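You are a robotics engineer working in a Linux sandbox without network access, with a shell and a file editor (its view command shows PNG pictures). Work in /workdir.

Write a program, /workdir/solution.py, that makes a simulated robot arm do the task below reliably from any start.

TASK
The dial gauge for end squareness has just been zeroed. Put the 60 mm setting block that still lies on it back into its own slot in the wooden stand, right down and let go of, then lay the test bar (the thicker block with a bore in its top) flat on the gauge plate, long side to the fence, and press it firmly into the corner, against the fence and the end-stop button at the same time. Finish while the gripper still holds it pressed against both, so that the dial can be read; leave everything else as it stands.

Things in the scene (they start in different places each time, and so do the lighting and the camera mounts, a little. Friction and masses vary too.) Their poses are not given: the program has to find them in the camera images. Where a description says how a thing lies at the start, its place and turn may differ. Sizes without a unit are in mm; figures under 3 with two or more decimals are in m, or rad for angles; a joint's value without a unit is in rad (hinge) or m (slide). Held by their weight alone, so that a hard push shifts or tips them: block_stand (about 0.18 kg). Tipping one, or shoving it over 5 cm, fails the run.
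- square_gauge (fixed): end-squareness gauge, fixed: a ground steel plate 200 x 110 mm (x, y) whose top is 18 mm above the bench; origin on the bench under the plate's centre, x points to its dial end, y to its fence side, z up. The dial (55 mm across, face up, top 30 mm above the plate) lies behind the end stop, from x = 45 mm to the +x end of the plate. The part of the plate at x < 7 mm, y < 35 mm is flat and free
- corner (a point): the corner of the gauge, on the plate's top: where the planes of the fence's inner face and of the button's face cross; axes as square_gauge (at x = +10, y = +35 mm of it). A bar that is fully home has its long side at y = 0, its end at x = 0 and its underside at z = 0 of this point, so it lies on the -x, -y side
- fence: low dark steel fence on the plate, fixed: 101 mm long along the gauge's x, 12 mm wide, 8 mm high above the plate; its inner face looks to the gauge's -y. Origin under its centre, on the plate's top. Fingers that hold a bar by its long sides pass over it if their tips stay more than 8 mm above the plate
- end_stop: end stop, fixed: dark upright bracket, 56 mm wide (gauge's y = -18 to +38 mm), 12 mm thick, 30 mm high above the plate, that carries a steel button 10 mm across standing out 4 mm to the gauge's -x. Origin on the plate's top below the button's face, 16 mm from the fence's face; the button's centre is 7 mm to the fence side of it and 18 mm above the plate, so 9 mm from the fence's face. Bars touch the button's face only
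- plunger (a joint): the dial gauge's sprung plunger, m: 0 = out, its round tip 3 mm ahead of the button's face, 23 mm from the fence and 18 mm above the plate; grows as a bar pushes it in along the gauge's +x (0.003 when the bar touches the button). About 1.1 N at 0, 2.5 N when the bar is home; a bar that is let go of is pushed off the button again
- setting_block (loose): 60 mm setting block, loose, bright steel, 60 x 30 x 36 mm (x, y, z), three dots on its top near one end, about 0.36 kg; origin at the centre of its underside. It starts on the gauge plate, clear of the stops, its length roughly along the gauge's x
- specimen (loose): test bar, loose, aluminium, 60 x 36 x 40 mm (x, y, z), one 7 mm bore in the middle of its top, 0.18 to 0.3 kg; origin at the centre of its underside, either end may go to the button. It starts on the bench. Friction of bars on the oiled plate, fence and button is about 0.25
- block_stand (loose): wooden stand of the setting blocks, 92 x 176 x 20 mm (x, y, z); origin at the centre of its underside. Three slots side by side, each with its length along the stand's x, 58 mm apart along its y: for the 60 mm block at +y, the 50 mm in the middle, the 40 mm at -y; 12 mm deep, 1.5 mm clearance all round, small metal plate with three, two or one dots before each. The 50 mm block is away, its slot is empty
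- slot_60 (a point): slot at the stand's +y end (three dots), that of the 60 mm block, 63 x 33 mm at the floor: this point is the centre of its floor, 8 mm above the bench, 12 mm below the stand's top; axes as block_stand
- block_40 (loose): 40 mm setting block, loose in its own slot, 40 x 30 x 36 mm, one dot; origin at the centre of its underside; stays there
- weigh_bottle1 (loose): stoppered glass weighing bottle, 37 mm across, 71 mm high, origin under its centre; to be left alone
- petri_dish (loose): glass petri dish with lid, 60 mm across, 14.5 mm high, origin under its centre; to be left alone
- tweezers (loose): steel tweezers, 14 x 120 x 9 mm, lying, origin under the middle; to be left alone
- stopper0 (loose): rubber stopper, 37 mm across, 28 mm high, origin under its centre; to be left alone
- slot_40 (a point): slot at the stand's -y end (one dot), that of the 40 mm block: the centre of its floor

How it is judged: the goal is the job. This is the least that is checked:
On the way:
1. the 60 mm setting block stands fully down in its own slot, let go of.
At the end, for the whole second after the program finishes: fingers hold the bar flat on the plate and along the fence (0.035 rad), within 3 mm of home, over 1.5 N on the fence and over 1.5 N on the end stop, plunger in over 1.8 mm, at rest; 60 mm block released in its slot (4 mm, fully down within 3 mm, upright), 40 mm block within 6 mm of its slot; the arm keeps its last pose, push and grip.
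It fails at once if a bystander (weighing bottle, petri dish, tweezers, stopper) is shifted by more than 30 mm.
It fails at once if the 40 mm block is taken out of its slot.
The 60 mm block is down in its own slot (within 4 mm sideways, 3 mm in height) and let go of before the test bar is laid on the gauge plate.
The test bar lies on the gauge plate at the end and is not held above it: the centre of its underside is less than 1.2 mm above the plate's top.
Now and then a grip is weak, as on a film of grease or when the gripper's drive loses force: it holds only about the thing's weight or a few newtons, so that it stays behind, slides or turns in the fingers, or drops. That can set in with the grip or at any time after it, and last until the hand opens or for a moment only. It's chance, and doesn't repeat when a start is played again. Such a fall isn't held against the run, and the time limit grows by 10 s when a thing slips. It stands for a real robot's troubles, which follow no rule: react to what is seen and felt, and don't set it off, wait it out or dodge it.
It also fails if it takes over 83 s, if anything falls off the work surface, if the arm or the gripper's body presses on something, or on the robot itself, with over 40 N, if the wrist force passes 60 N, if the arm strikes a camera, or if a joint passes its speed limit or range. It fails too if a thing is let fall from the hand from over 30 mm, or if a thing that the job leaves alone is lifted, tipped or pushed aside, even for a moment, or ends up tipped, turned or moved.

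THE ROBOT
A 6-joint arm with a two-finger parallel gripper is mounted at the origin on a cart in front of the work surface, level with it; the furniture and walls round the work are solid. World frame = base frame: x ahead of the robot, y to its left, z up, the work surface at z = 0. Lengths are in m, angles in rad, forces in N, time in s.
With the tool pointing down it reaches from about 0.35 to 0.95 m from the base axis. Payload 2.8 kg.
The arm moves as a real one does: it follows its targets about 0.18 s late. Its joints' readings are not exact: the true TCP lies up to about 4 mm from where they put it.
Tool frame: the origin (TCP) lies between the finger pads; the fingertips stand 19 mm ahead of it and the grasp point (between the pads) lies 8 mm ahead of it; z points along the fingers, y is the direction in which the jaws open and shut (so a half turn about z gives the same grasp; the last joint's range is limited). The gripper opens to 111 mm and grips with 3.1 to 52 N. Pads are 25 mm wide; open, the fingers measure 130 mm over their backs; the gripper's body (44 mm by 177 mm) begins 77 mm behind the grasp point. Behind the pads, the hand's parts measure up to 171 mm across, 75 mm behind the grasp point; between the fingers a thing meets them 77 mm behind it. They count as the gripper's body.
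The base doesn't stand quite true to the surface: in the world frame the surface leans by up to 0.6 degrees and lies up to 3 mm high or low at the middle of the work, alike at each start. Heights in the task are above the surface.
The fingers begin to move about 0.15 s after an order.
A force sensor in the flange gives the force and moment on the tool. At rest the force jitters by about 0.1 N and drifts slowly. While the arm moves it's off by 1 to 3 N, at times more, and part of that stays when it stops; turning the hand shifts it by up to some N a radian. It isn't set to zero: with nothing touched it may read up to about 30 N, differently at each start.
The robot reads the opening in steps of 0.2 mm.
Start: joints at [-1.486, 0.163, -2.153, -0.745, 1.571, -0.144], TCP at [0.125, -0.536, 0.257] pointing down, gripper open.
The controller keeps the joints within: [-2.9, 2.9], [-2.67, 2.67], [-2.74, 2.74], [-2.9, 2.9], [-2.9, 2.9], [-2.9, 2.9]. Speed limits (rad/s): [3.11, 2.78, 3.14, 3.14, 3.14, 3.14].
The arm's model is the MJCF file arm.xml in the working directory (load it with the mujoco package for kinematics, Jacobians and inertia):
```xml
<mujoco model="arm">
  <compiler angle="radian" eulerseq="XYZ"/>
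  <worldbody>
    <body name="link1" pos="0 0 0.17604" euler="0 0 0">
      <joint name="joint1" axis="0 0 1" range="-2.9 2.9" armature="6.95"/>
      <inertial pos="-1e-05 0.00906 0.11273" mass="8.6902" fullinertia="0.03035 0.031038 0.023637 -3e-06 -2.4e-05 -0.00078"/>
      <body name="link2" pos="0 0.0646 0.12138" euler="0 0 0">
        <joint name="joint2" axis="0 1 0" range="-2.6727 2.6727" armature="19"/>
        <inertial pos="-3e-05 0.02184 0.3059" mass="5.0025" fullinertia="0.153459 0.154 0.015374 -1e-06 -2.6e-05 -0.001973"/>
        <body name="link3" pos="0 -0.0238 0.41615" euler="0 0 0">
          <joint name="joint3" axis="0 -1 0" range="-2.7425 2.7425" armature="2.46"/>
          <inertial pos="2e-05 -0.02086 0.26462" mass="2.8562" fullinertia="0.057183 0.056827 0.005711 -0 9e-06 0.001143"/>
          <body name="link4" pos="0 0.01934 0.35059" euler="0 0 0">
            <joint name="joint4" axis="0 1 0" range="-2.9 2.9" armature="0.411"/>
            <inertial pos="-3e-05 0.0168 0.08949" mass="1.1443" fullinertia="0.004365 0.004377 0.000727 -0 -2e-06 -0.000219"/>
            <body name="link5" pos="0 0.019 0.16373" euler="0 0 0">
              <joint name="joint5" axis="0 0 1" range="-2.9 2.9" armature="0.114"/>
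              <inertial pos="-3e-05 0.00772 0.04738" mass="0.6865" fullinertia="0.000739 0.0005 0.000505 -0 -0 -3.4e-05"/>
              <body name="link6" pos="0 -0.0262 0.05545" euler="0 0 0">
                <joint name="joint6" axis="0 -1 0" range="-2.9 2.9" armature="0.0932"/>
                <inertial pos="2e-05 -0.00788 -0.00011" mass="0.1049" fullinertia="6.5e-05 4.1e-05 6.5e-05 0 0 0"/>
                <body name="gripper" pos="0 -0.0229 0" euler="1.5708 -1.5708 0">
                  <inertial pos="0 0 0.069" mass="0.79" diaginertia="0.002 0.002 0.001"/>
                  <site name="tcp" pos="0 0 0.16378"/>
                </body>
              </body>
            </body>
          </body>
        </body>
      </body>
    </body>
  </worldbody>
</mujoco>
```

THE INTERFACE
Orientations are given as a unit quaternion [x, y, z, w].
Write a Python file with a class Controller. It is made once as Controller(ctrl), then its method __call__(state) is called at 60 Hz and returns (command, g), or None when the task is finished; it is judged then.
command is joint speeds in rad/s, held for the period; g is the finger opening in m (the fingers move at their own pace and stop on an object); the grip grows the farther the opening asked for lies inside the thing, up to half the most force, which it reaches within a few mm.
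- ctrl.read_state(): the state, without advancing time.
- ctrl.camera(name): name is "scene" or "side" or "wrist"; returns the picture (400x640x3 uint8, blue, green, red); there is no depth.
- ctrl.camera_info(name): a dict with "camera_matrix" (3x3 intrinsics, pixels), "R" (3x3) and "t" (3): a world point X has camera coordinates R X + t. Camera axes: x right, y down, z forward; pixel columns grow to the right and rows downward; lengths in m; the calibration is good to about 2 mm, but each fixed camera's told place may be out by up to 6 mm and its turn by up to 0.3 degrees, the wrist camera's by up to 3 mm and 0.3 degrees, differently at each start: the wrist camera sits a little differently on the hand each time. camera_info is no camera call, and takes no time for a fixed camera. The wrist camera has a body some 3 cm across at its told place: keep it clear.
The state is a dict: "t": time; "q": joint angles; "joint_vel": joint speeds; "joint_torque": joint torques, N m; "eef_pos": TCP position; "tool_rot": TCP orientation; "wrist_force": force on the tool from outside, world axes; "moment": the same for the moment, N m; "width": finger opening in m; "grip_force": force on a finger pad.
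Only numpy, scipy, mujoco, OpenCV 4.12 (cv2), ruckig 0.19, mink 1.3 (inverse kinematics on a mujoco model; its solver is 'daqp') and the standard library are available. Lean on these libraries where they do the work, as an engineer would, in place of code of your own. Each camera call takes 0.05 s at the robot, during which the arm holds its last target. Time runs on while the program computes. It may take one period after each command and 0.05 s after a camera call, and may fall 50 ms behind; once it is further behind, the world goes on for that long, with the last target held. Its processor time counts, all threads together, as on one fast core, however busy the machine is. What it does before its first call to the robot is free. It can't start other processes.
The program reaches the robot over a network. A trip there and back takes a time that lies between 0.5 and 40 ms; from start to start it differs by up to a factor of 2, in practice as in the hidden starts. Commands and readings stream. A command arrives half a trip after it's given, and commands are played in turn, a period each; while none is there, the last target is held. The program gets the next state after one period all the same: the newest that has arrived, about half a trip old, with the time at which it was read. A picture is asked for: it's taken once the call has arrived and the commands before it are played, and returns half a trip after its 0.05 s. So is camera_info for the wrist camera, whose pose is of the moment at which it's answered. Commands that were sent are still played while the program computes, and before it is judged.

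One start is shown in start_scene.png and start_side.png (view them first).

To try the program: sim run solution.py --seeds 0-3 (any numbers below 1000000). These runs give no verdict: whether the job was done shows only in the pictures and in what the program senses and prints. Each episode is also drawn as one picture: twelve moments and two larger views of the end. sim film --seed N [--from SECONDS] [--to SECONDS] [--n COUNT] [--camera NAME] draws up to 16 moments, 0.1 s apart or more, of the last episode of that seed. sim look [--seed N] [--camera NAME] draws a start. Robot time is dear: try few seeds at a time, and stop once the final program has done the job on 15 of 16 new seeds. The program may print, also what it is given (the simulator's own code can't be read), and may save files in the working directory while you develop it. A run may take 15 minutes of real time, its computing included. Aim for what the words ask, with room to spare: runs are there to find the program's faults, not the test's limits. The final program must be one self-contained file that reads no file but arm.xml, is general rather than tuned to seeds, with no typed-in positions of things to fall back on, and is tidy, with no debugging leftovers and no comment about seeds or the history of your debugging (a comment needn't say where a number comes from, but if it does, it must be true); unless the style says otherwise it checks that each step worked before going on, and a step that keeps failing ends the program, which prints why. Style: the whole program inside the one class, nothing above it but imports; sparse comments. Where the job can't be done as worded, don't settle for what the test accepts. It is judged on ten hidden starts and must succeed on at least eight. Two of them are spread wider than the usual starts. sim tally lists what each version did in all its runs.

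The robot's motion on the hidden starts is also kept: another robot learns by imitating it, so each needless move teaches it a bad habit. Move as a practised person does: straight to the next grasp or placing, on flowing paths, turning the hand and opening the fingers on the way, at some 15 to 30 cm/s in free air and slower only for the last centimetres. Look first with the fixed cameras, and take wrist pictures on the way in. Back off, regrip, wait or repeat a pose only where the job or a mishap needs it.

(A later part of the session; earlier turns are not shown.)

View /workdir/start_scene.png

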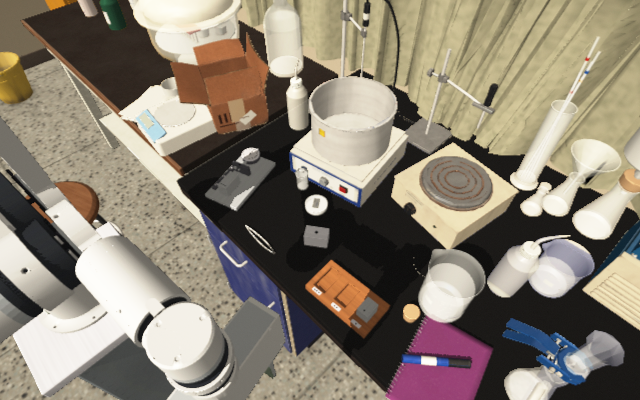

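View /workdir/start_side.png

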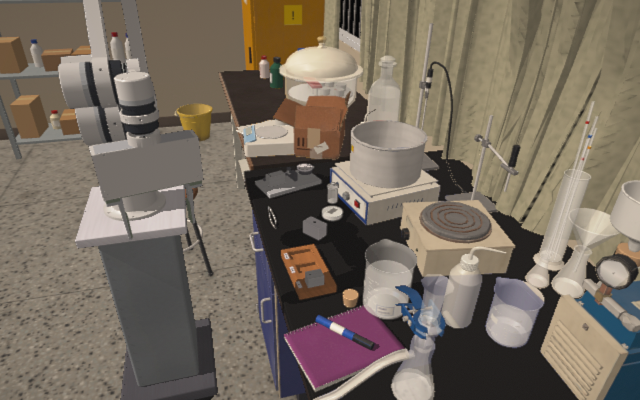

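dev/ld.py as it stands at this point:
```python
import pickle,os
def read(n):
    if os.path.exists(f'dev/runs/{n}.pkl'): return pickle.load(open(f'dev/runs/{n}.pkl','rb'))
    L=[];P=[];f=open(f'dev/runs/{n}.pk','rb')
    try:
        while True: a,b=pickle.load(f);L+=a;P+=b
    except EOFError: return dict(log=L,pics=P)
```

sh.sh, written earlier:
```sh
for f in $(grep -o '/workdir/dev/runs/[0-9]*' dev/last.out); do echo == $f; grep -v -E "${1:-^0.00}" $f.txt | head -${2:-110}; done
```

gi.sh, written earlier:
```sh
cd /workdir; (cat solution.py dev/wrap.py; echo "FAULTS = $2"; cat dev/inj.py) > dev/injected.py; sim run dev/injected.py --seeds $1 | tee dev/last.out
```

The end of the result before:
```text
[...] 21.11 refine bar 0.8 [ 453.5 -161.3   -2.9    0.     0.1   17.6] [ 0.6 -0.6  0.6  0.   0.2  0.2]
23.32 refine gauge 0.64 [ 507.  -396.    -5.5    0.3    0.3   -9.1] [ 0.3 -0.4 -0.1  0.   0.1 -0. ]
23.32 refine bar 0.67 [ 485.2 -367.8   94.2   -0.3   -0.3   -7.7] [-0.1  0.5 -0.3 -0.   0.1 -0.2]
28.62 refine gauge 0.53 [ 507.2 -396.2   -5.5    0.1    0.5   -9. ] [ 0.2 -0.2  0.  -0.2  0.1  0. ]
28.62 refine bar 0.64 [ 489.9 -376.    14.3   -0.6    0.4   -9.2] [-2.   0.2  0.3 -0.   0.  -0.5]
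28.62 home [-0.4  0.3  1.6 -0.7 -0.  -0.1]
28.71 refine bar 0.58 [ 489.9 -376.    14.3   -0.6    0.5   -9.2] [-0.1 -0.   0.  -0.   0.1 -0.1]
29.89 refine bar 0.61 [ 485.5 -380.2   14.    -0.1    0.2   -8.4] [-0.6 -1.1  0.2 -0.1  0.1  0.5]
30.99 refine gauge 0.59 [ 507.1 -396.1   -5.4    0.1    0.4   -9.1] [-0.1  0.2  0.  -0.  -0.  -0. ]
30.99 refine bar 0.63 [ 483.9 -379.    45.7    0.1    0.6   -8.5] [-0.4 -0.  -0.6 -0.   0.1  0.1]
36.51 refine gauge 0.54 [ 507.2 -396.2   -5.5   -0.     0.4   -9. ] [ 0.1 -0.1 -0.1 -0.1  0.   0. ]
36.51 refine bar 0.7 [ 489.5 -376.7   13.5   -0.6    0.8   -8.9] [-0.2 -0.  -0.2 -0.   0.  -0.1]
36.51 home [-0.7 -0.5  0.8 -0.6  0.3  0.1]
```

```bash
cd /workdir && grep -E 'press|INJ' dev/runs/238817549.txt | cut -c1-140 | head -70; cat dev/lg.py; python dev/lg.py 238817549 17.8 21.6 9
```

View /workdir/pics/film_27_7.png

```text
3.88 INJECT (0.55, 0, True)
18.04 INJECT ('weak', 0, False)
25.04 INJECT ('weak', 'press', True)
25.12 press [2.9 0.9 5.1] [13. 11.  3.] [-0.6 -2.  -0.6] [1.4 0.1 0.2] 26
25.23 press [4.1 1.3 7. ] [13. 11.  3.] [-0.4 -1.8 -0.6] [2.4 0.2 0.3] 26
25.32 press [7.2 2.4 8.9] [13. 11.  3.] [-0.3 -1.6 -0.6] [2.9 0.1 0.4] 26
25.43 press [7.  2.4 6.5] [13. 11.  3.] [-0.2 -1.2 -0.5] [3.7 0.1 0.4] 26
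25.52 press [7.7 1.9 5.7] [13. 11.  3.] [ 0.  -0.8 -0.5] [4.5 0.3 0.2] 26
25.62 press [6.2 2.2 4.5] [13. 11.  3.] [ 0.3 -0.3 -0.5] [5.2 0.5 0.1] 26
25.73 press [4.5 5.8 5.4] [13. 11.  3.] [ 0.5 -0.1 -0.6] [6.  0.6 0.3] 26
25.82 press [5.3 6.8 5.8] [13. 11.  3.] [ 0.5 -0.1 -0.6] [6.5 0.5 0.7] 26
25.93 press [5.7 7.9 6.2] [13. 11.  3.] [ 0.5 -0.1 -0.6] [7.1 0.5 1. ] 26
26.02 press [6.4 6.8 4.6] [13. 11.  3.] [ 0.8 -0.  -0.8] [7.6 0.6 1.2] 26
26.12 press [8.2 8.2 4.3] [13. 11.  3.] [ 0.9  0.  -0.8] [8.1 0.8 1.2] 26
26.23 press [8.9 8.9 4.6] [13. 11.  3.] [ 0.9  0.1 -0.8] [8.5 0.9 1.2] 26
26.32 press [9.4 9.7 4.7] [13. 11.  3.] [ 0.9  0.1 -0.8] [8.9 0.9 1.3] 26
26.43 press [ 9.9 10.4  5.2] [13. 11.  3.] [ 0.9  0.1 -0.8] [9.2 1.  1.4] 26
26.52 press [10.3 11.2  5.3] [13. 11.  3.] [ 0.9  0.1 -0.8] [9.5 1.  1.6] 26
26.62 press [10.3 11.6  5.6] [13. 11.  3.] [ 0.9  0.1 -0.8] [9.8 1.1 1.7] 26
26.73 press [10.7 12.1  5.8] [13. 11.  3.] [ 0.9  0.2 -0.9] [10.1  1.1  1.9] 26
26.82 press [10.3 11.2  4.9] [13. 11.  3.] [ 1.2  0.2 -1. ] [10.3  1.1  2.1] 26
26.93 press [10.7 11.5  4. ] [13. 11.  3.] [ 1.5  0.3 -1.1] [10.8  1.3  2. ] 26
27.02 press [11.4 12.2  4.2] [13. 11.  3.] [ 1.5  0.3 -1.1] [10.9  1.4  2.1] 26
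27.12 press [11.5 12.1  4.2] [13. 11.  3.] [ 1.5  0.3 -1.1] [11.1  1.5  2.1] 26
27.23 press [11.5 12.1  4.1] [13. 11.  3.] [ 1.5  0.3 -1.1] [11.4  1.6  2.1] 26
27.32 press [11.4 12.1  4.2] [13. 11.  3.] [ 1.5  0.3 -1.1] [11.7  1.7  2.2] 26
27.43 press [11.5 12.2  4.2] [13. 11.  3.] [ 1.5  0.3 -1.1] [11.9  1.8  2.2] 26
27.52 press [11.8 12.9  4.2] [13. 11.  3.] [ 1.5  0.3 -1.1] [12.2  1.9  2.3] 26
27.62 press [12.8 14.9  5.1] [13.5 11.   3. ] [ 1.5  0.4 -1.1] [12.2  2.   2.4] 26
27.73 press [13.  15.4  5.2] [13.7 11.   3. ] [ 1.5  0.4 -1.1] [12.2  2.   2.6] 26
27.82 press [13.1 15.2  5.3] [13.6 11.   3. ] [ 1.5  0.4 -1.1] [12.3  2.1  2.7] 26
27.93 press [13.3 15.6  5.4] [13.8 11.   3. ] [ 1.5  0.4 -1.1] [12.4  2.2  2.8] 26
28.02 press [13.1 15.6  5.3] [13.8 11.   3. ] [ 1.5  0.4 -1.1] [12.5  2.2  3. ] 26
28.12 press [13.3 15.8  5.3] [13.8 11.   3. ] [ 1.5  0.4 -1.1] [12.5  2.3  3.1] 26
28.23 press [13.6 13.2  4.2] [13. 11.  3.] [ 1.9  0.4 -1.3] [12.7  2.4  3.1] 26
28.32 press [14.1 14.1  4.3] [13. 11.  3.] [ 1.9  0.4 -1.3] [12.7  2.4  3.1] 26
28.43 press [14.1 14.1  4.4] [13. 11.  3.] [ 1.9  0.4 -1.3] [12.7  2.4  3.1] 26
28.52 press [14.  14.2  4.6] [13.1 11.   3. ] [ 1.9  0.4 -1.3] [12.7  2.4  3.1] 26
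32.94 press [2.4 1.3 3. ] [13. 11.  3.] [-1.1 -2.1 -0.7] [0. 0. 0.] 26
33.04 press [3.2 1.1 7.2] [13. 11.  3.] [-0.7 -2.  -0.7] [1.6 0.1 0.2] 26
33.14 press [6.  1.5 9.3] [13. 11.  3.] [-0.5 -1.9 -0.7] [2.5 0.  0.4] 26
33.24 press [6.6 3.8 9.8] [13. 11.  3.] [-0.5 -1.8 -0.7] [ 2.9 -0.2  0.5] 26
33.34 press [ 7.8  4.2 11.2] [13. 11.  3.] [-0.5 -1.7 -0.7] [ 3.6 -1.7  0.8] 26
33.44 press [ 9.   4.7 12.3] [13.  11.4  3. ] [-0.4 -1.7 -0.7] [ 4.3 -3.4  1.1] 26
33.54 press [11.   5.3 13.6] [13.2 12.4  3. ] [-0.4 -1.6 -0.7] [ 4.8 -3.9  1.2] 26
33.64 press [12.4  5.8 14.4] [13.6 13.   3. ] [-0.4 -1.5 -0.7] [ 5.3 -4.3  1.4] 26
33.74 press [13.7  6.3 15.3] [14.  13.7  3. ] [-0.4 -1.5 -0.7] [ 5.7 -4.8  1.6] 26
33.84 press [14.7  6.7 16.3] [14.4 14.3  3. ] [-0.4 -1.4 -0.7] [ 6.1 -5.1  1.7] 26
33.94 press [15.7  7.1 17.1] [14.7 14.8  3. ] [-0.4 -1.4 -0.7] [ 6.4 -5.3  1.8] 26
34.04 press [17.7  6.8 17.8] [14.9 15.7  3. ] [-0.3 -1.4 -0.7] [ 6.8 -5.7  2. ] 26
34.14 press [21.1  5.6 17.9] [14.6 16.7  3. ] [-0.3 -1.3 -0.7] [ 7.1 -5.9  0.9] 26
34.24 press [21.1  6.5 18.2] [14.9 16.8  3. ] [-0.3 -1.3 -0.7] [ 7.3 -6.1  0.7] 26
34.34 press [21.1  7.  18.1] [15.1 16.8  3. ] [-0.3 -1.3 -0.7] [ 7.5 -6.5  1. ] 26
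34.44 press [21.3  7.6 18. ] [15.2 16.8  3. ] [-0.3 -1.3 -0.8] [ 7.8 -6.7  0.7] 26
34.54 press [21.2  8.  18.1] [15.3 16.8  3. ] [-0.3 -1.3 -0.8] [ 7.9 -7.   0.5] 26
34.64 press [21.2  8.7 18. ] [15.5 16.8  3. ] [-0.3 -1.3 -0.8] [ 8.1 -7.3  0.5] 26
34.74 press [21.5  8.9 18. ] [15.6 16.8  3. ] [-0.3 -1.3 -0.8] [ 8.3 -7.6  0.4] 26
34.84 press [22.6  7.  11.4] [13.  15.2  3. ] [-0.3 -1.1 -0.9] [ 8.5 -7.7 -1.4] 26
34.94 press [24.9  7.6 10.6] [13.  15.6  3. ] [-0.3 -1.  -0.9] [ 8.6 -7.4 -5. ] 26
35.04 press [24.4  7.3 10.3] [13.  15.4  3. ] [-0.3 -1.  -0.9] [ 8.7 -7.4 -5.7] 26
35.14 press [24.4  8.  10.3] [13.  15.4  3. ] [-0.3 -1.  -0.9] [ 8.9 -7.4 -5.9] 26
35.24 press [25.2  7.8 10.9] [13.1 15.8  3. ] [-0.2 -1.  -0.9] [ 9.  -7.3 -6.9] 26
35.34 press [25.7  8.4 11.1] [13.4 16.1  3. ] [-0.2 -1.  -0.9] [ 9.  -7.2 -7.6] 26
35.44 press [25.9  8.4 11.6] [13.5 16.2  3. ] [-0.2 -0.9 -0.9] [ 9.1 -7.2 -8.2] 26
35.54 press [22.6  7.9 15.2] [14.4 16.3  3. ] [-0.3 -0.6 -0.8] [ 9.3 -7.3 -8.5] 26
35.64 press [22.5  8.2 17.6] [15.2 17.   3. ] [-0.3 -0.5 -0.8] [ 9.5 -7.7 -8.7] 26
35.74 press [23.1  8.6 19. ] [15.8 17.6  3. ] [-0.3 -0.4 -0.8] [ 9.6 -8.  -8.8] 26
35.84 press [19.3  9.2 11.7] [13.8 14.3  3. ] [-0.3 -0.2 -0.9] [ 9.8 -8.1 -9.1] 26
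35.94 press [17.4 11.5  8. ] [13.4 12.6  3. ] [-0.3 -0.2 -0.9] [ 9.9 -7.9 -9.3] 26
36.04 press [17.2 12.2  8.1] [13.6 12.6  3. ] [-0.3 -0.2 -0.9] [10.  -7.9 -9.4] 26
from ld import read
import pickle,sys,numpy as np
np.set_printoptions(precision=1,suppress=True,linewidth=220)
L=read(sys.argv[1])['log'];a,b,k=float(sys.argv[2]),float(sys.argv[3]),int(sys.argv[4])
for i,(s,r,o,*_) in enumerate(L):
    if a<=s['t']<=b and i%k==0: print('%.2f'%s['t'],r[:3]*1000,s['eef_pos']*1000,s['wrist_force']-L[0][0]['wrist_force'],(s['moment']-L[0][0]['moment'])*100,'w %.1f/%.1f g %.1f'%(s['width']*1000,o*1000,s['grip_force']))
17.82 [ 452.  -160.2   30.1] [ 452.  -160.2   30.2] [-2.3  0.7 -0.6] [2.2 6.3 2.1] w 56.1/24.0 g 0.0
17.98 [ 452.  -160.2   30.1] [ 452.4 -160.5   30.5] [-2.6  1.2  0.1] [3.3 7.3 3.2] w 42.7/24.0 g 0.0
18.12 [ 452.  -160.2   31.4] [ 452.5 -160.5   30.6] [-2.9  1.1  0.5] [9.  1.8 2.4] w 35.9/24.0 g 25.9
18.27 [ 452.  -160.2   46.4] [ 452.5 -160.5   30.6] [-2.8  0.7 -1.2] [7.5 1.  2.4] w 35.9/24.0 g 25.9
18.43 [ 452.  -160.2   74.9] [ 453.  -160.8   37.2] [-2.7  0.  -3.3] [ 2.4 10.1  1.5] w 36.1/24.0 g 4.1
18.57 [ 452.  -160.2   95.7] [ 455.4 -162.1   62.4] [-3.   0.8 -3.4] [2.5 8.5 2.3] w 36.1/24.0 g 4.0
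18.73 [ 452.  -160.2  100.1] [ 457.8 -163.5   90.9] [-2.6  0.6 -1.5] [3.3 5.5 1.9] w 36.1/24.0 g 4.0
18.94 [ 452.6 -161.3   97. ] [ 455.7 -162.3  101.6] [-3.1  0.2 -1.8] [2.3 9.1 1.5] w 36.1/24.0 g 4.0
19.09 [ 452.7 -161.5   83. ] [ 453.9 -161.4   99.7] [-1.3  0.6 -2.2] [3.7 3.5 2.2] w 36.1/24.0 g 4.0
19.24 [ 452.7 -161.5   68. ] [ 454.2 -162.3   90.7] [-1.8  0.7 -1. ] [2.8 3.8 2.2] w 36.1/24.0 g 4.0
19.39 [ 452.7 -161.5   53.4] [ 452.6 -161.6   73.4] [-2.3 -0.1 -2.5] [1.9 7.  1.8] w 36.1/24.0 g 4.0
19.54 [ 452.7 -161.5   45.2] [ 450.8 -160.6   57.6] [-2.8  0.6 -2.8] [1.7 5.7 2.8] w 36.1/24.0 g 4.0
19.69 [ 452.7 -161.5   40.7] [ 448.9 -159.6   45.9] [-2.5  0.3 -2.2] [1.3 6.4 2.3] w 36.1/24.0 g 4.0
19.84 [ 452.7 -161.5   40. ] [ 450.7 -160.6   41.1] [-2.1  1.3 -3. ] [1.6 4.4 2.1] w 36.1/24.0 g 4.0
19.99 [ 452.7 -161.5   36.7] [ 452.5 -161.6   41.2] [-3.1  0.9 -1.8] [2.7 6.4 2.6] w 36.1/24.0 g 4.0
20.14 [ 452.7 -161.5   33.5] [ 453.4 -162.1   39.4] [-3.   1.6 -1.5] [3.7 6.1 2.3] w 36.1/24.0 g 4.0
20.29 [ 452.7 -161.5   31.7] [ 453.  -161.8   35.1] [-2.5  1.  -2.5] [2.9 5.6 2. ] w 36.1/24.0 g 4.0
20.44 [ 452.7 -161.5   30.7] [ 452.8 -161.7   32.3] [-3.   0.4 -2.2] [3.1 7.7 1.6] w 36.1/24.0 g 4.0
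20.59 [ 452.7 -161.5   29.8] [ 453.1 -161.9   31.5] [-2.6  0.6 -2.1] [3.6 6.2 2.5] w 36.1/24.0 g 4.0
20.74 [ 452.7 -161.5   28.9] [ 453.2 -162.    30.8] [-2.8  0.1 -1.5] [2.5 6.4 1.9] w 36.1/24.0 g 4.0
20.89 [ 452.7 -161.5   29.1] [ 453.8 -162.3   30.5] [-4.6  1.7  9.6] [36.9 54.6  2.3] w 36.1/56.0 g 5.4
21.04 [ 452.7 -161.5   30.3] [ 453.9 -162.4   30.2] [-3.2  0.8 -0.2] [4.1 9.5 2.9] w 40.3/56.0 g 0.0
21.26 [ 453.6 -161.2   31.1] [ 453.9 -162.4   30.1] [-2.6  0.5  0.7] [2.1 4.7 3. ] w 55.6/56.0 g 0.0
21.41 [ 453.6 -161.2   31.1] [ 452.9 -161.8   29.3] [-2.6  0.4  0.2] [3.9 6.9 2.2] w 56.1/24.0 g 0.0
21.56 [ 453.6 -161.2   31.1] [ 453.5 -162.1   30.8] [-2.4  0.9 -0.1] [2.9 5.8 2.4] w 46.6/24.0 g 0.0
```

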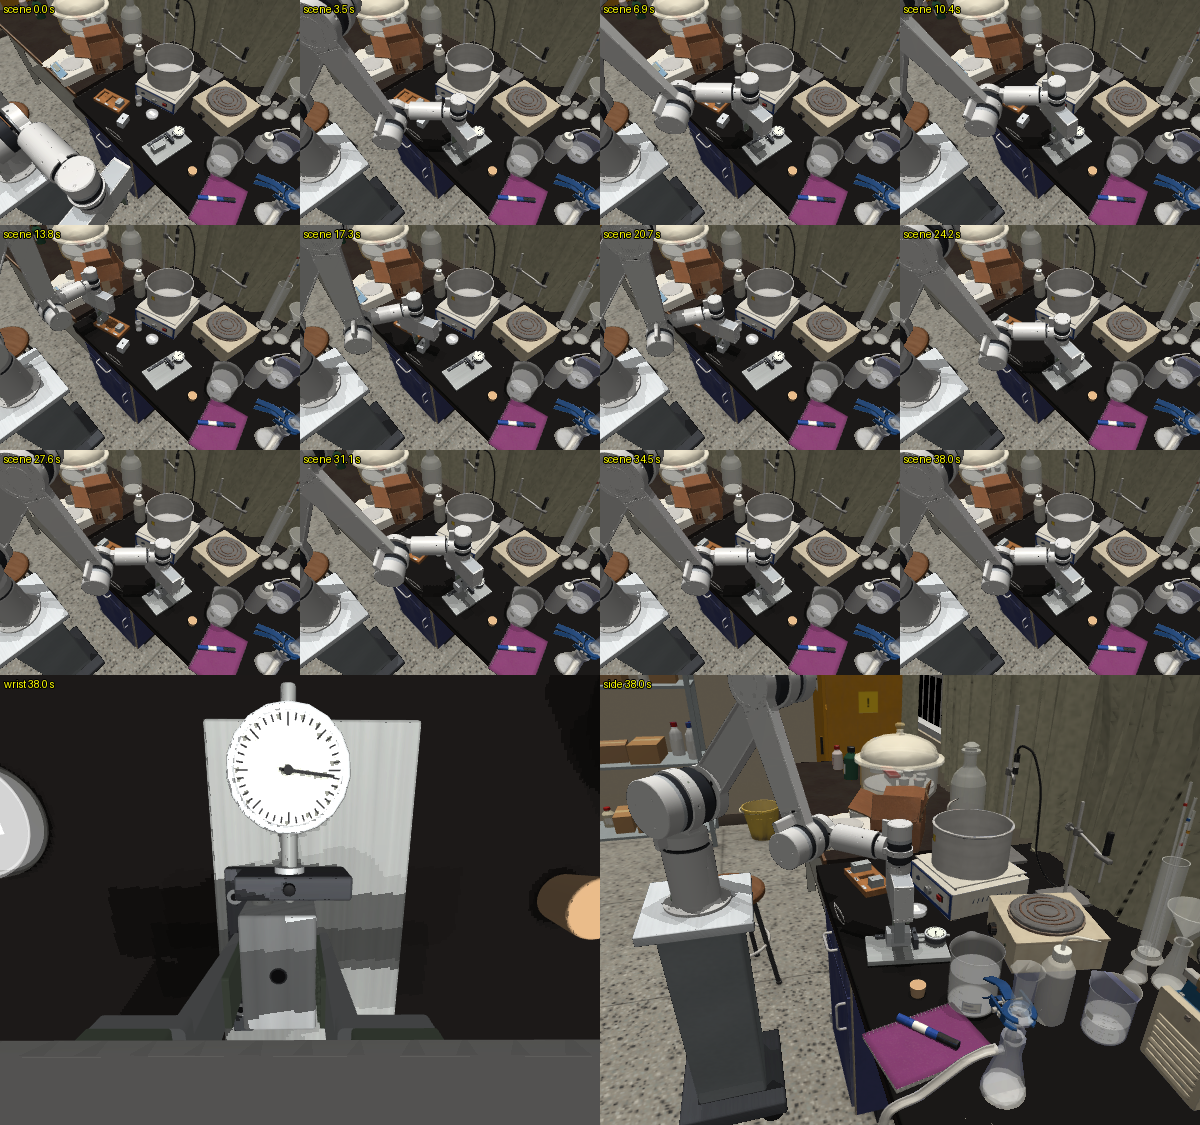

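```bash
cd /workdir && bash dev/gi.sh 8-9 "{'block': [(0.2, 1.2, True)], 'bar': [(0.2, 0.85, True)]}"; bash dev/sh.sh '^0.00|press|down|in hand' 60
```

```text
seed 8: stopped at 33.98 s: the force at the wrist passed 60 N (33.98 s, 6.88 s of it while the program computed)
  peaks (forces smoothed over 0.04 s; joint_speed as a share of its limit): {'wrist_N': 63.69, 'joint_speed': 0.64}
  printed:
    /workdir/dev/runs/239462948
    6.6 s: the block slipped out of the fingers
    8.6 s: the block is not to be seen standing upright
    10.1 s: the block is not to be seen standing upright
    24.6 s: the bar slipped out of the fingers
    26.1 s: the bar is not to be seen standing upright
    27.7 s: the bar is not to be seen standing upright
    29.2 s: the bar is not to be seen standing upright
seed 9: ran (7.29 s, 0.33 s of it while the program computed)
  peaks (forces smoothed over 0.04 s; joint_speed as a share of its limit): {'wrist_N': 4.99, 'joint_speed': 0.23}
  printed:
    Traceback (most recent call last):
      File "/workdir/dev/injected.py", line 778, in __call__
        try: r = super().__call__(st)
                 ~~~~~~~~~~~~~~~~^^^^
      File "/workdir/dev/injected.py", line 68, in __call__
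        return self.drive(), self.opening
               ~~~~~~~~~~^^
      File "/workdir/dev/injected.py", line 260, in drive
        axes.planner.update(axes.now, axes.next)
        ~~~~~~~~~~~~~~~~~~~^^^^^^^^^^^^^^^^^^^^^
    ruckig.RuckigError: 
    [ruckig] error in step 2 in dof: 2 for t sync: 0.000000 input: 
    inp.synchronization = Synchronization.Phase
    inp.current_position = [0.4779958669927005, -0.009379598362617576, 0.2249440615360636, 0]
    inp.current_velocity = [2.986976985197565e-17, -2.081668171172169e-17, 3.116873899292572e-16, 0]
    inp.current_acceleration = [0, 0, -1.110223024625157e-15, 0]
    inp.target_position = [0.4779958669927005, -0.009379598362617576, 0.2249440615360636, 0]
    inp.target_velocity = [0, 0, 0, 0]
    inp.target_acceleration = [0, 0, 0, 0]
    inp.max_velocity = [0.278560983536886, 0.278560983536886, 1.5, 0.8]
    inp.max_acceleration = [0.7, 0.7, 5, 3]
    inp.max_jerk = [6, 6, 40, 30]
    inp.max_position = [inf, inf, inf, inf]
    inp.min_position = [-inf, -inf, -inf, -inf]
    
    /workdir/dev/runs/239464143
    5.5 s: the block slipped out of the fingers
    Traceback (most recent call last):
      File "/workdir/dev/injected.py", line 778, in __call__
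        try: r = super().__call__(st)
                 ~~~~~~~~~~~~~~~~^^^^
      File "/workdir/dev/injected.py", line 68, in __call__
        return self.drive(), self.opening
               ~~~~~~~~~~^^
      File "/workdir/dev/injected.py", line 260, in drive
        axes.planner.update(axes.now, axes.next)
        ~~~~~~~~~~~~~~~~~~~^^^^^^^^^^^^^^^^^^^^^
    ruckig.RuckigError: 
    [ruckig] error in step 2 in dof: 2 for t sync: 0.000000 input: 
    inp.synchronization = Synchronization.Phase
    inp.current_position = [0.4779958669927005, -0.009379598362617576, 0.2249440615360636, 0]
    inp.current_velocity = [2.986976985197565e-17, -2.081668171172169e-17, 3.116873899292572e-16, 0]
    inp.current_acceleration = [0, 0, -1.110223024625157e-15, 0]
    inp.target_position = [0.4779958669927005, -0.009379598362617576, 0.2249440615360636, 0]
    inp.target_velocity = [0, 0, 0, 0]
    inp.target_acceleration = [0, 0, 0, 0]
    inp.max_velocity = [0.278560983536886, 0.278560983536886, 1.5, 0.8]
    inp.max_acceleration = [0.7, 0.7, 5, 3]
    inp.max_jerk = [6, 6, 40, 30]
    inp.max_position = [inf, inf, inf, inf]
    inp.min_position = [-inf, -inf, -inf, -inf]
    
seed 8 drawn, picture: /workdir/pics/film_29_8.png
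seed 9 drawn, picture: /workdir/pics/film_29_9.png
2 run
== /workdir/dev/runs/239462948
3.38 refine gauge 0.66 [511.4  54.7  -1.    0.2   0.2   9.9] [-4.9  2.8 -1.   0.2  0.2  0.1]
3.38 refine block 0.44 [463.9  48.3  17.1   0.2   0.2   5.5] [-2.   0.   0.   0.  -0.  -4.5]
6.09 INJECT (0.2, 1.2, True)
8.57 found [ 495.7 -224.5    1.    -3.8    0.2  -70.6] [(0.28, 0.27), (0.23, 0.25), (0.27, 0.21), (0.19, 0.27), (0.18, 0.28), (0.0, 0.44), (0.0, 0.44)]
10.12 found [470.6  58.2  17.7   0.    0.    9.9] [(0.23, 0.31), (0.21, 0.3), (0.16, 0.3), (0.0, 0.45), (0.0, 0.44), (0.2, 0.24), (0.0, 0.41)]
11.61 found [ 498.3 -492.1    7.6   -2.1    3.9   -7.8] [(0.46, 0.46), (0.21, 0.31), (0.15, 0.3), (0.2, 0.25), (0.0, 0.45), (0.13, 0.3), (0.19, 0.23)]
11.61 in slot [  -4.4 -121.1   -0.4   -2.1    3.9   -3.3]
14.27 refine block 0.32 [ 501.  -489.1    4.2   -1.9    4.    -3.8] [ 2.5  3.4 -3.2 -0.  -0.1  4. ]
17.11 refine stand 0.82 [ 508.  -430.1   -3.4    0.     0.1   -4.3] [ 0.3 -0.6 -3.4  0.   0.1  0.2]
17.11 refine block 0.44 [ 508.1 -379.2   86.3   -2.2    0.2   -4.2] [-0.8  0.7 -1.2 -0.   0.   0.1]
17.74 refine stand 0.82 [ 508.4 -429.7   -3.8   -0.     0.2   -4.3] [ 0.4  0.5 -0.4 -0.   0.1 -0. ]
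17.74 refine block 0.48 [ 509.8 -370.3   37.1   -1.7    0.2   -4.3] [-0.2  0.2 -0.9  0.  -0.   0. ]
19.89 refine stand 0.58 [ 508.3 -429.4   -3.9   -0.     0.2   -4.4] [-0.1  0.3 -0.1 -0.  -0.  -0.1]
19.89 refine block 0.39 [ 515.6 -372.7    4.    -1.9   -0.1   -4.6] [ 2.4 -0.6  0.2  0.  -0.  -0.3]
19.89 in slot [ 2.9 -0.8 -0.1 -1.9 -0.3 -0.2]
21.71 refine bar 0.79 [ 410.4 -155.    -2.7   -0.    -0.1   83.6] [-1.9  0.2 -2.7 -0.  -0.1  0.8]
24.09 INJECT (0.2, 0.85, True)
26.09 found [ 455.3 -104.4   -5.5    0.1    0.    94.5] [(0.21, 0.51), (0.21, 0.51), (0.19, 0.41), (0.24, 0.34), (0.17, 0.36), (0.17, 0.36), (0.16, 0.35)]
27.67 found [435.2 -33.4  -1.3  -0.    0.    2.9] [(0.23, 0.4), (0.24, 0.37), (0.36, 0.21), (0.18, 0.36), (0.06, 0.45), (0.06, 0.45), (0.0, 0.49)]
29.24 found [ 439.1  -31.     6.7   -4.8    4.8 -170.7] [(0.3, 0.36), (0.25, 0.39), (0.23, 0.4), (0.23, 0.39), (0.23, 0.39), (0.0, 0.48), (0.0, 0.48)]
30.76 found [550.1  73.2  15.7  -0.2  -0.   99.6] [(0.59, 0.39), (0.59, 0.39), (0.47, 0.45), (0.38, 0.4), (0.21, 0.33), (0.0, 0.48), (0.0, 0.48)]
33.24 refine bar 0.29 [541.1  83.2  18.5  -0.1  -0.1  99.9] [11.4  7.2  2.9  0.  -0.1  0.2]
== /workdir/dev/runs/239464143
2.29 refine gauge 0.66 [ 493.5 -367.4   -5.6    0.1    0.     9.9] [ 3.1 -5.  -5.6  0.1  0.   0.3]
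2.29 refine block 0.59 [ 444.7 -371.6   12.4    0.1    0.     2.3] [-1.6 -1.7 -0.   0.   0.  -4.1]
5.06 INJECT (0.2, 1.2, True)
```

```bash
cd /workdir && cat > dev/pf.py <<'EOF'
from ld import read
import sys,cv2,numpy as np
ims=[];t0,t1=float(sys.argv[2]),float(sys.argv[3])
for p in read(sys.argv[1])['pics']:
    if 'im' in p and t0<=p['b']['t']<=t1:
        im=p['im'].copy();cv2.putText(im,'%s %.2f'%(p['n'],p['b']['t']),(5,20),0,.6,(0,255,255));ims.append(im)
ims=ims[:12]
while len(ims)%3: ims.append(ims[0]*0)
cv2.imwrite(sys.argv[4],np.vstack([np.hstack(ims[k:k+3]) for k in range(0,len(ims),3)]))
EOF
python dev/pf.py 239462948 7 12 dev/a.png; python dev/pf.py 239462948 25 28 dev/b.png; sim film --seed 8 --from 6.1 --to 7.2 --n 12 --camera side; sim film --seed 9 --from 5.1 --to 7.2 --n 8 --camera side
```

View /workdir/dev/a.png

View /workdir/dev/b.png

```text
picture: /workdir/pics/part_0_8.png
picture: /workdir/pics/part_1_9.png
```

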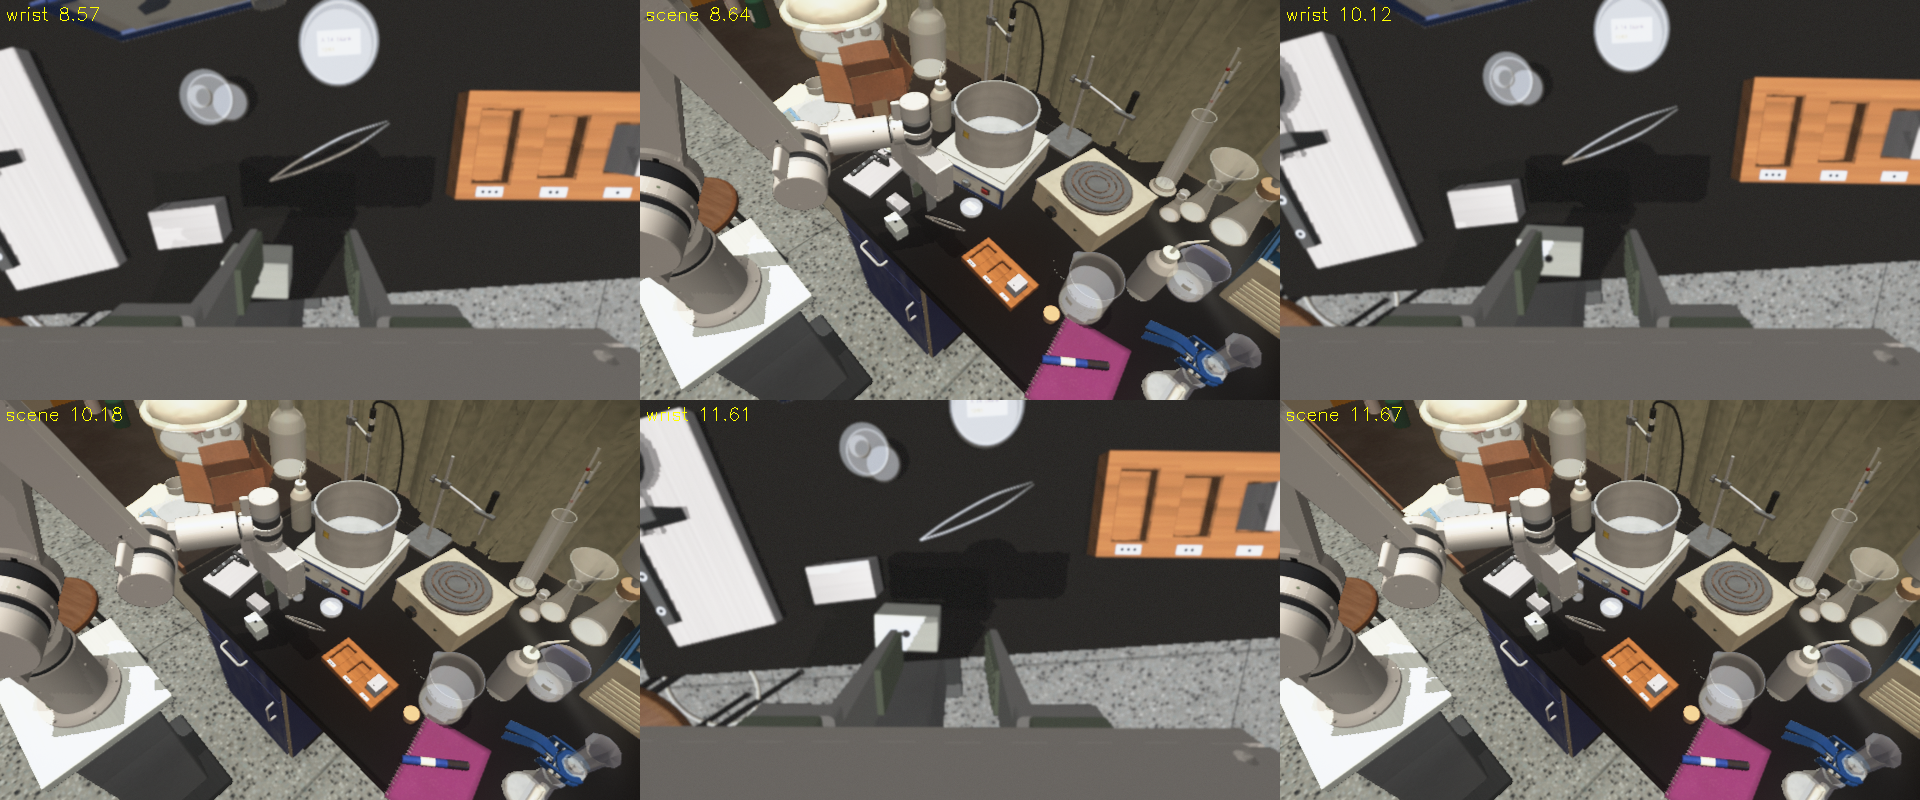

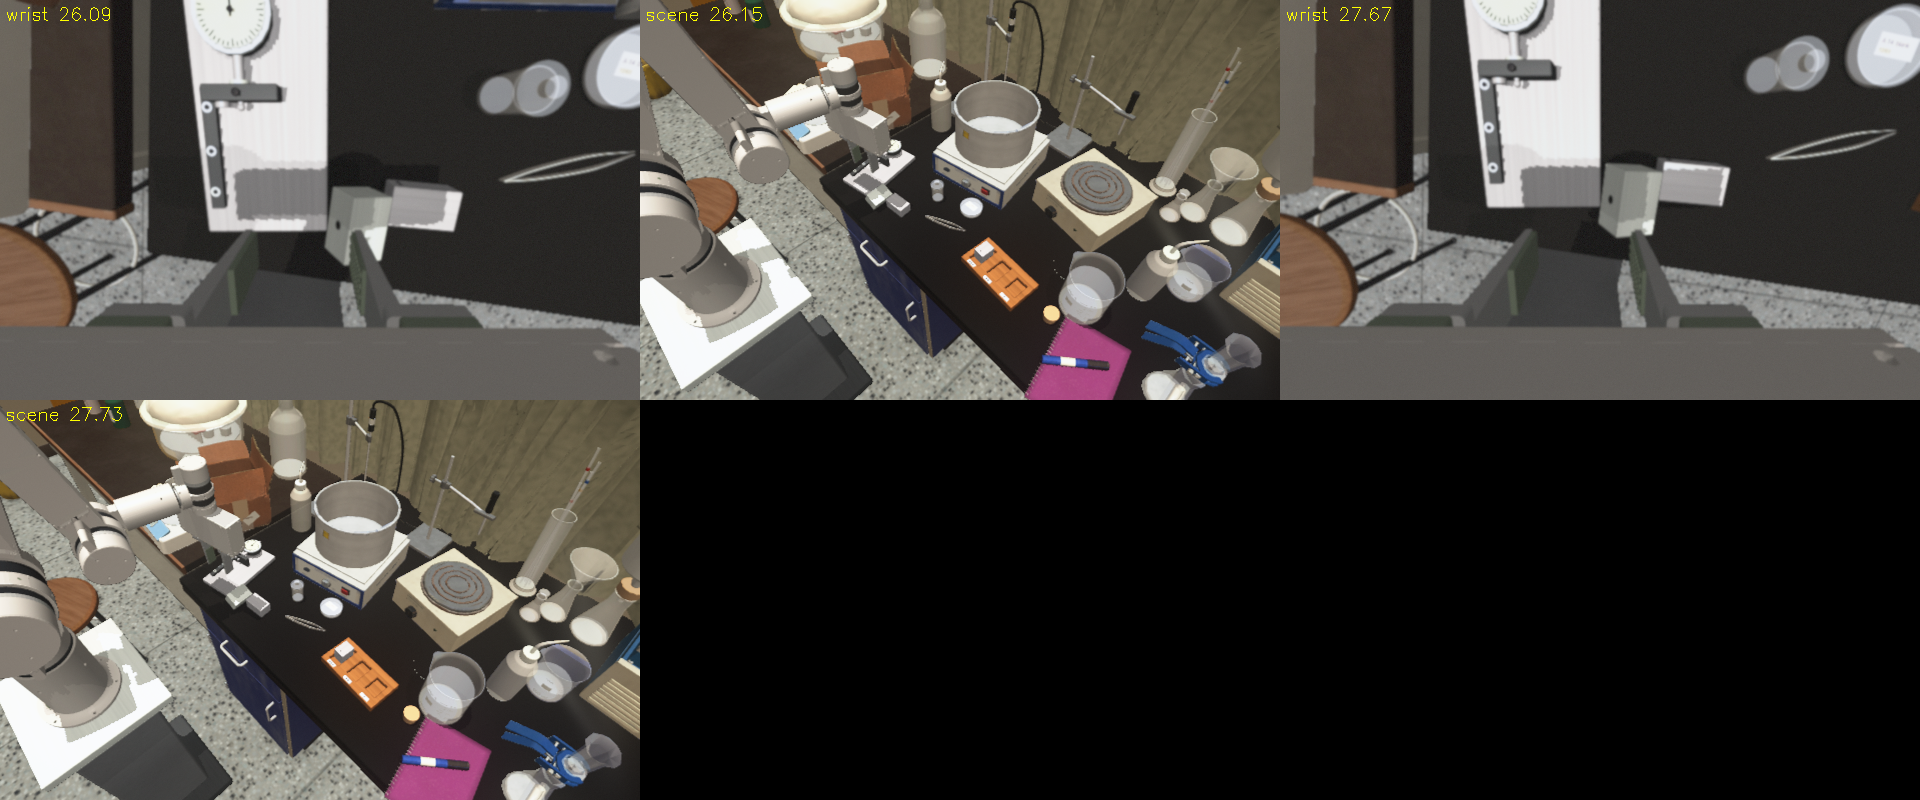

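View /workdir/pics/part_0_8.png

View /workdir/pics/part_1_9.png

```bash
cd /workdir && python dev/lg.py 239462948 5.9 7.4 4; python dev/lg.py 22040741 3 6 3 | head -0; ls dev/runs/*.txt
```

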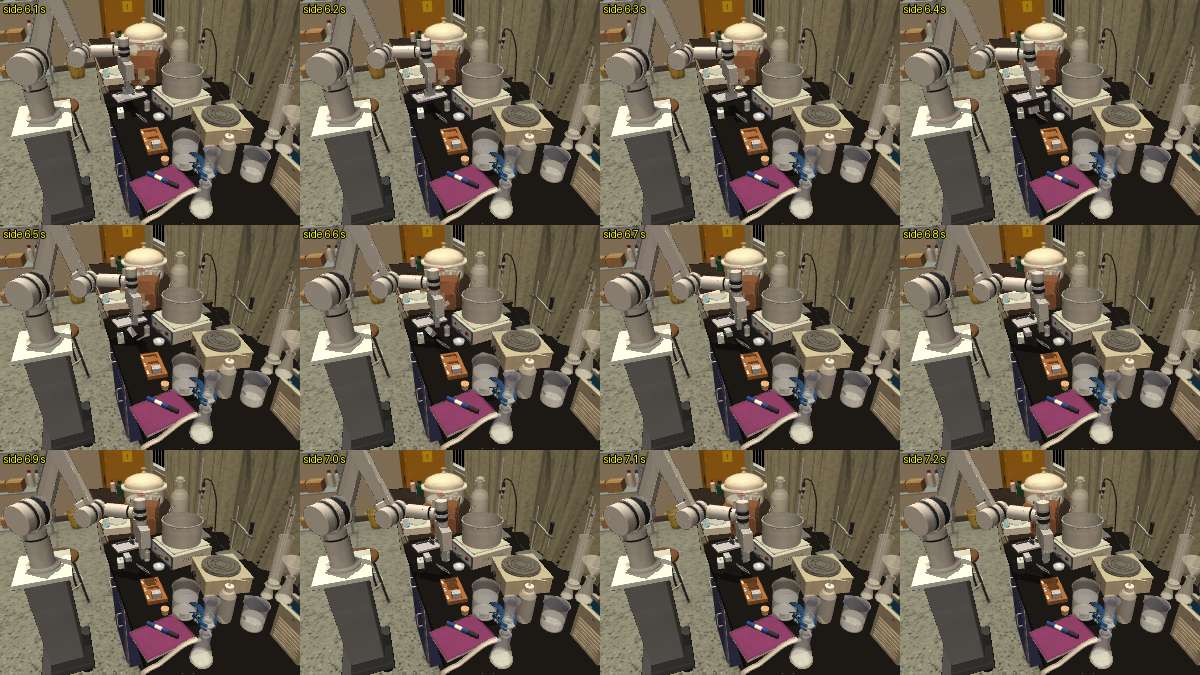

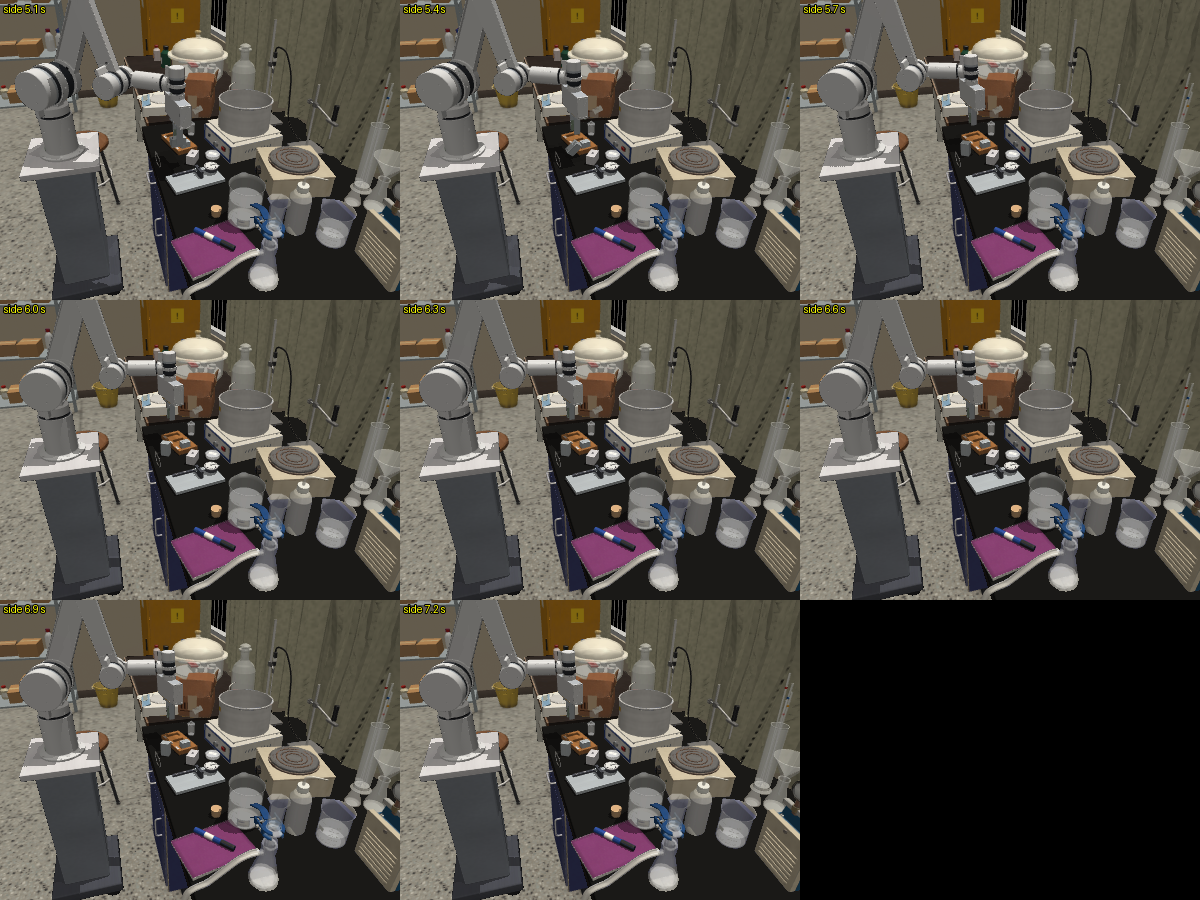

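```text
5.91 [477.2 -79.7 125. ] [469.7 -16.5 124.6] [ 4.5  1.1 -3.5] [ 0.3 15.9 -7.1] w 30.0/18.0 g 26.0
5.97 [479.1 -98.3 125. ] [472.2 -34.6 125.8] [ 5.7  0.1 -4.4] [-0.9 15.7 -5.9] w 30.0/18.0 g 26.0
6.04 [ 481.  -116.9  125. ] [474.8 -53.  126.9] [ 3.4 -0.2 -4.3] [-3.8 12.9 -5.2] w 30.0/18.0 g 26.0
6.11 [ 482.9 -135.4  125. ] [477.  -71.5 127.2] [ 4.4 -0.1 -2.7] [-2.7 13.3 -5.7] w 30.0/18.0 g 26.0
6.17 [ 484.8 -154.   125. ] [479.1 -89.9 127.2] [ 5.2  1.8 -3.3] [-3.5 14.  -6.6] w 30.0/18.0 g 26.0
6.24 [ 486.8 -172.6  125. ] [ 481.2 -108.4  127. ] [ 3.9  1.4 -2.7] [-2.  14.5 -6.7] w 30.0/18.0 g 26.0
6.31 [ 488.7 -191.2  125. ] [ 483.5 -127.   127.2] [ 5.   2.4 -0.5] [-2.1 15.  -7.5] w 31.1/18.0 g 26.0
6.38 [ 490.6 -209.7  125. ] [ 485.9 -145.7  127.5] [ 5.   2.  -0.9] [-3.2 12.4 -7.2] w 31.8/18.0 g 0.0
6.44 [ 492.5 -228.3  125. ] [ 488.  -164.2  127.6] [ 4.9  0.6 -0. ] [-3.1 12.5 -7.8] w 32.0/18.0 g 0.0
6.51 [ 494.5 -246.9  125. ] [ 490.2 -182.8  127.6] [ 5.2 -0.   0.2] [-3.  13.1 -7.5] w 30.7/18.0 g 0.0
6.58 [ 496.4 -265.4  125. ] [ 492.3 -201.3  127.6] [ 5.3  1.6 -1.2] [-3.  12.  -6.4] w 24.3/18.0 g 0.0
6.64 [ 498.2 -283.4  125. ] [ 494.4 -219.9  127.7] [4.2 1.6 0.6] [-2.1 12.4 -5. ] w 19.7/18.0 g 0.0
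6.71 [ 499.9 -299.2  125. ] [ 496.5 -238.4  127.7] [ 6.1  0.4 -0.2] [-3.3 13.3 -6. ] w 18.4/18.0 g 0.0
6.78 [ 501.2 -312.   125. ] [ 498.6 -256.8  127.7] [4.7 0.6 1. ] [-3.9 13.  -5.7] w 18.2/18.0 g 0.0
6.84 [ 502.2 -321.6  125. ] [ 500.5 -274.2  127.6] [ 3.7 -0.3 -0.8] [-5.9 12.7 -6.4] w 18.0/18.0 g 0.0
6.91 [ 502.9 -328.1  125. ] [ 502.  -289.7  127.4] [4.1 0.1 0.2] [-7.2 11.6 -5.7] w 18.0/18.0 g 0.0
6.97 [ 503.2 -331.5  125. ] [ 503.2 -302.6  127.2] [4.4 0.3 0.3] [-6.9 12.1 -7.5] w 18.0/18.0 g 0.0
7.04 [ 503.3 -332.4  125. ] [ 504.  -312.7  126.9] [ 4.8  1.5 -0.3] [-6.4 11.7 -6.7] w 18.0/18.0 g 0.0
7.11 [ 503.3 -332.4  125. ] [ 504.4 -320.6  126.6] [5.  0.4 0.4] [-6.  12.7 -6.1] w 18.0/50.0 g 0.0
7.17 [ 503.3 -332.4  125. ] [ 504.4 -325.9  126.2] [4.3 0.  0.6] [-5.7 12.3 -5.2] w 18.0/50.0 g 0.0
7.24 [ 503.3 -332.4  125. ] [ 504.2 -328.8  125.9] [ 4.6 -0.  -0.7] [-5.1 11.7 -6.1] w 18.0/50.0 g 0.0
7.31 [ 503.3 -332.4  125. ] [ 504.1 -330.3  125.9] [ 4.7  1.1 -0.7] [-2.7 11.8 -5.9] w 20.6/50.0 g 0.0
7.38 [ 503.3 -332.4  125. ] [ 504.  -331.1  126. ] [ 4.1  0.3 -0.5] [-3.1 12.4 -5.1] w 27.4/50.0 g 0.0
dev/runs/22040741.txt
dev/runs/22050019.txt
dev/runs/22617734.txt
dev/runs/22619784.txt
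dev/runs/231404857.txt
dev/runs/231404918.txt
dev/runs/235659639.txt
dev/runs/235659708.txt
dev/runs/236148424.txt
dev/runs/236149403.txt
dev/runs/236149795.txt
dev/runs/236149907.txt
dev/runs/238817549.txt
dev/runs/239462948.txt
dev/runs/239464143.txt
```

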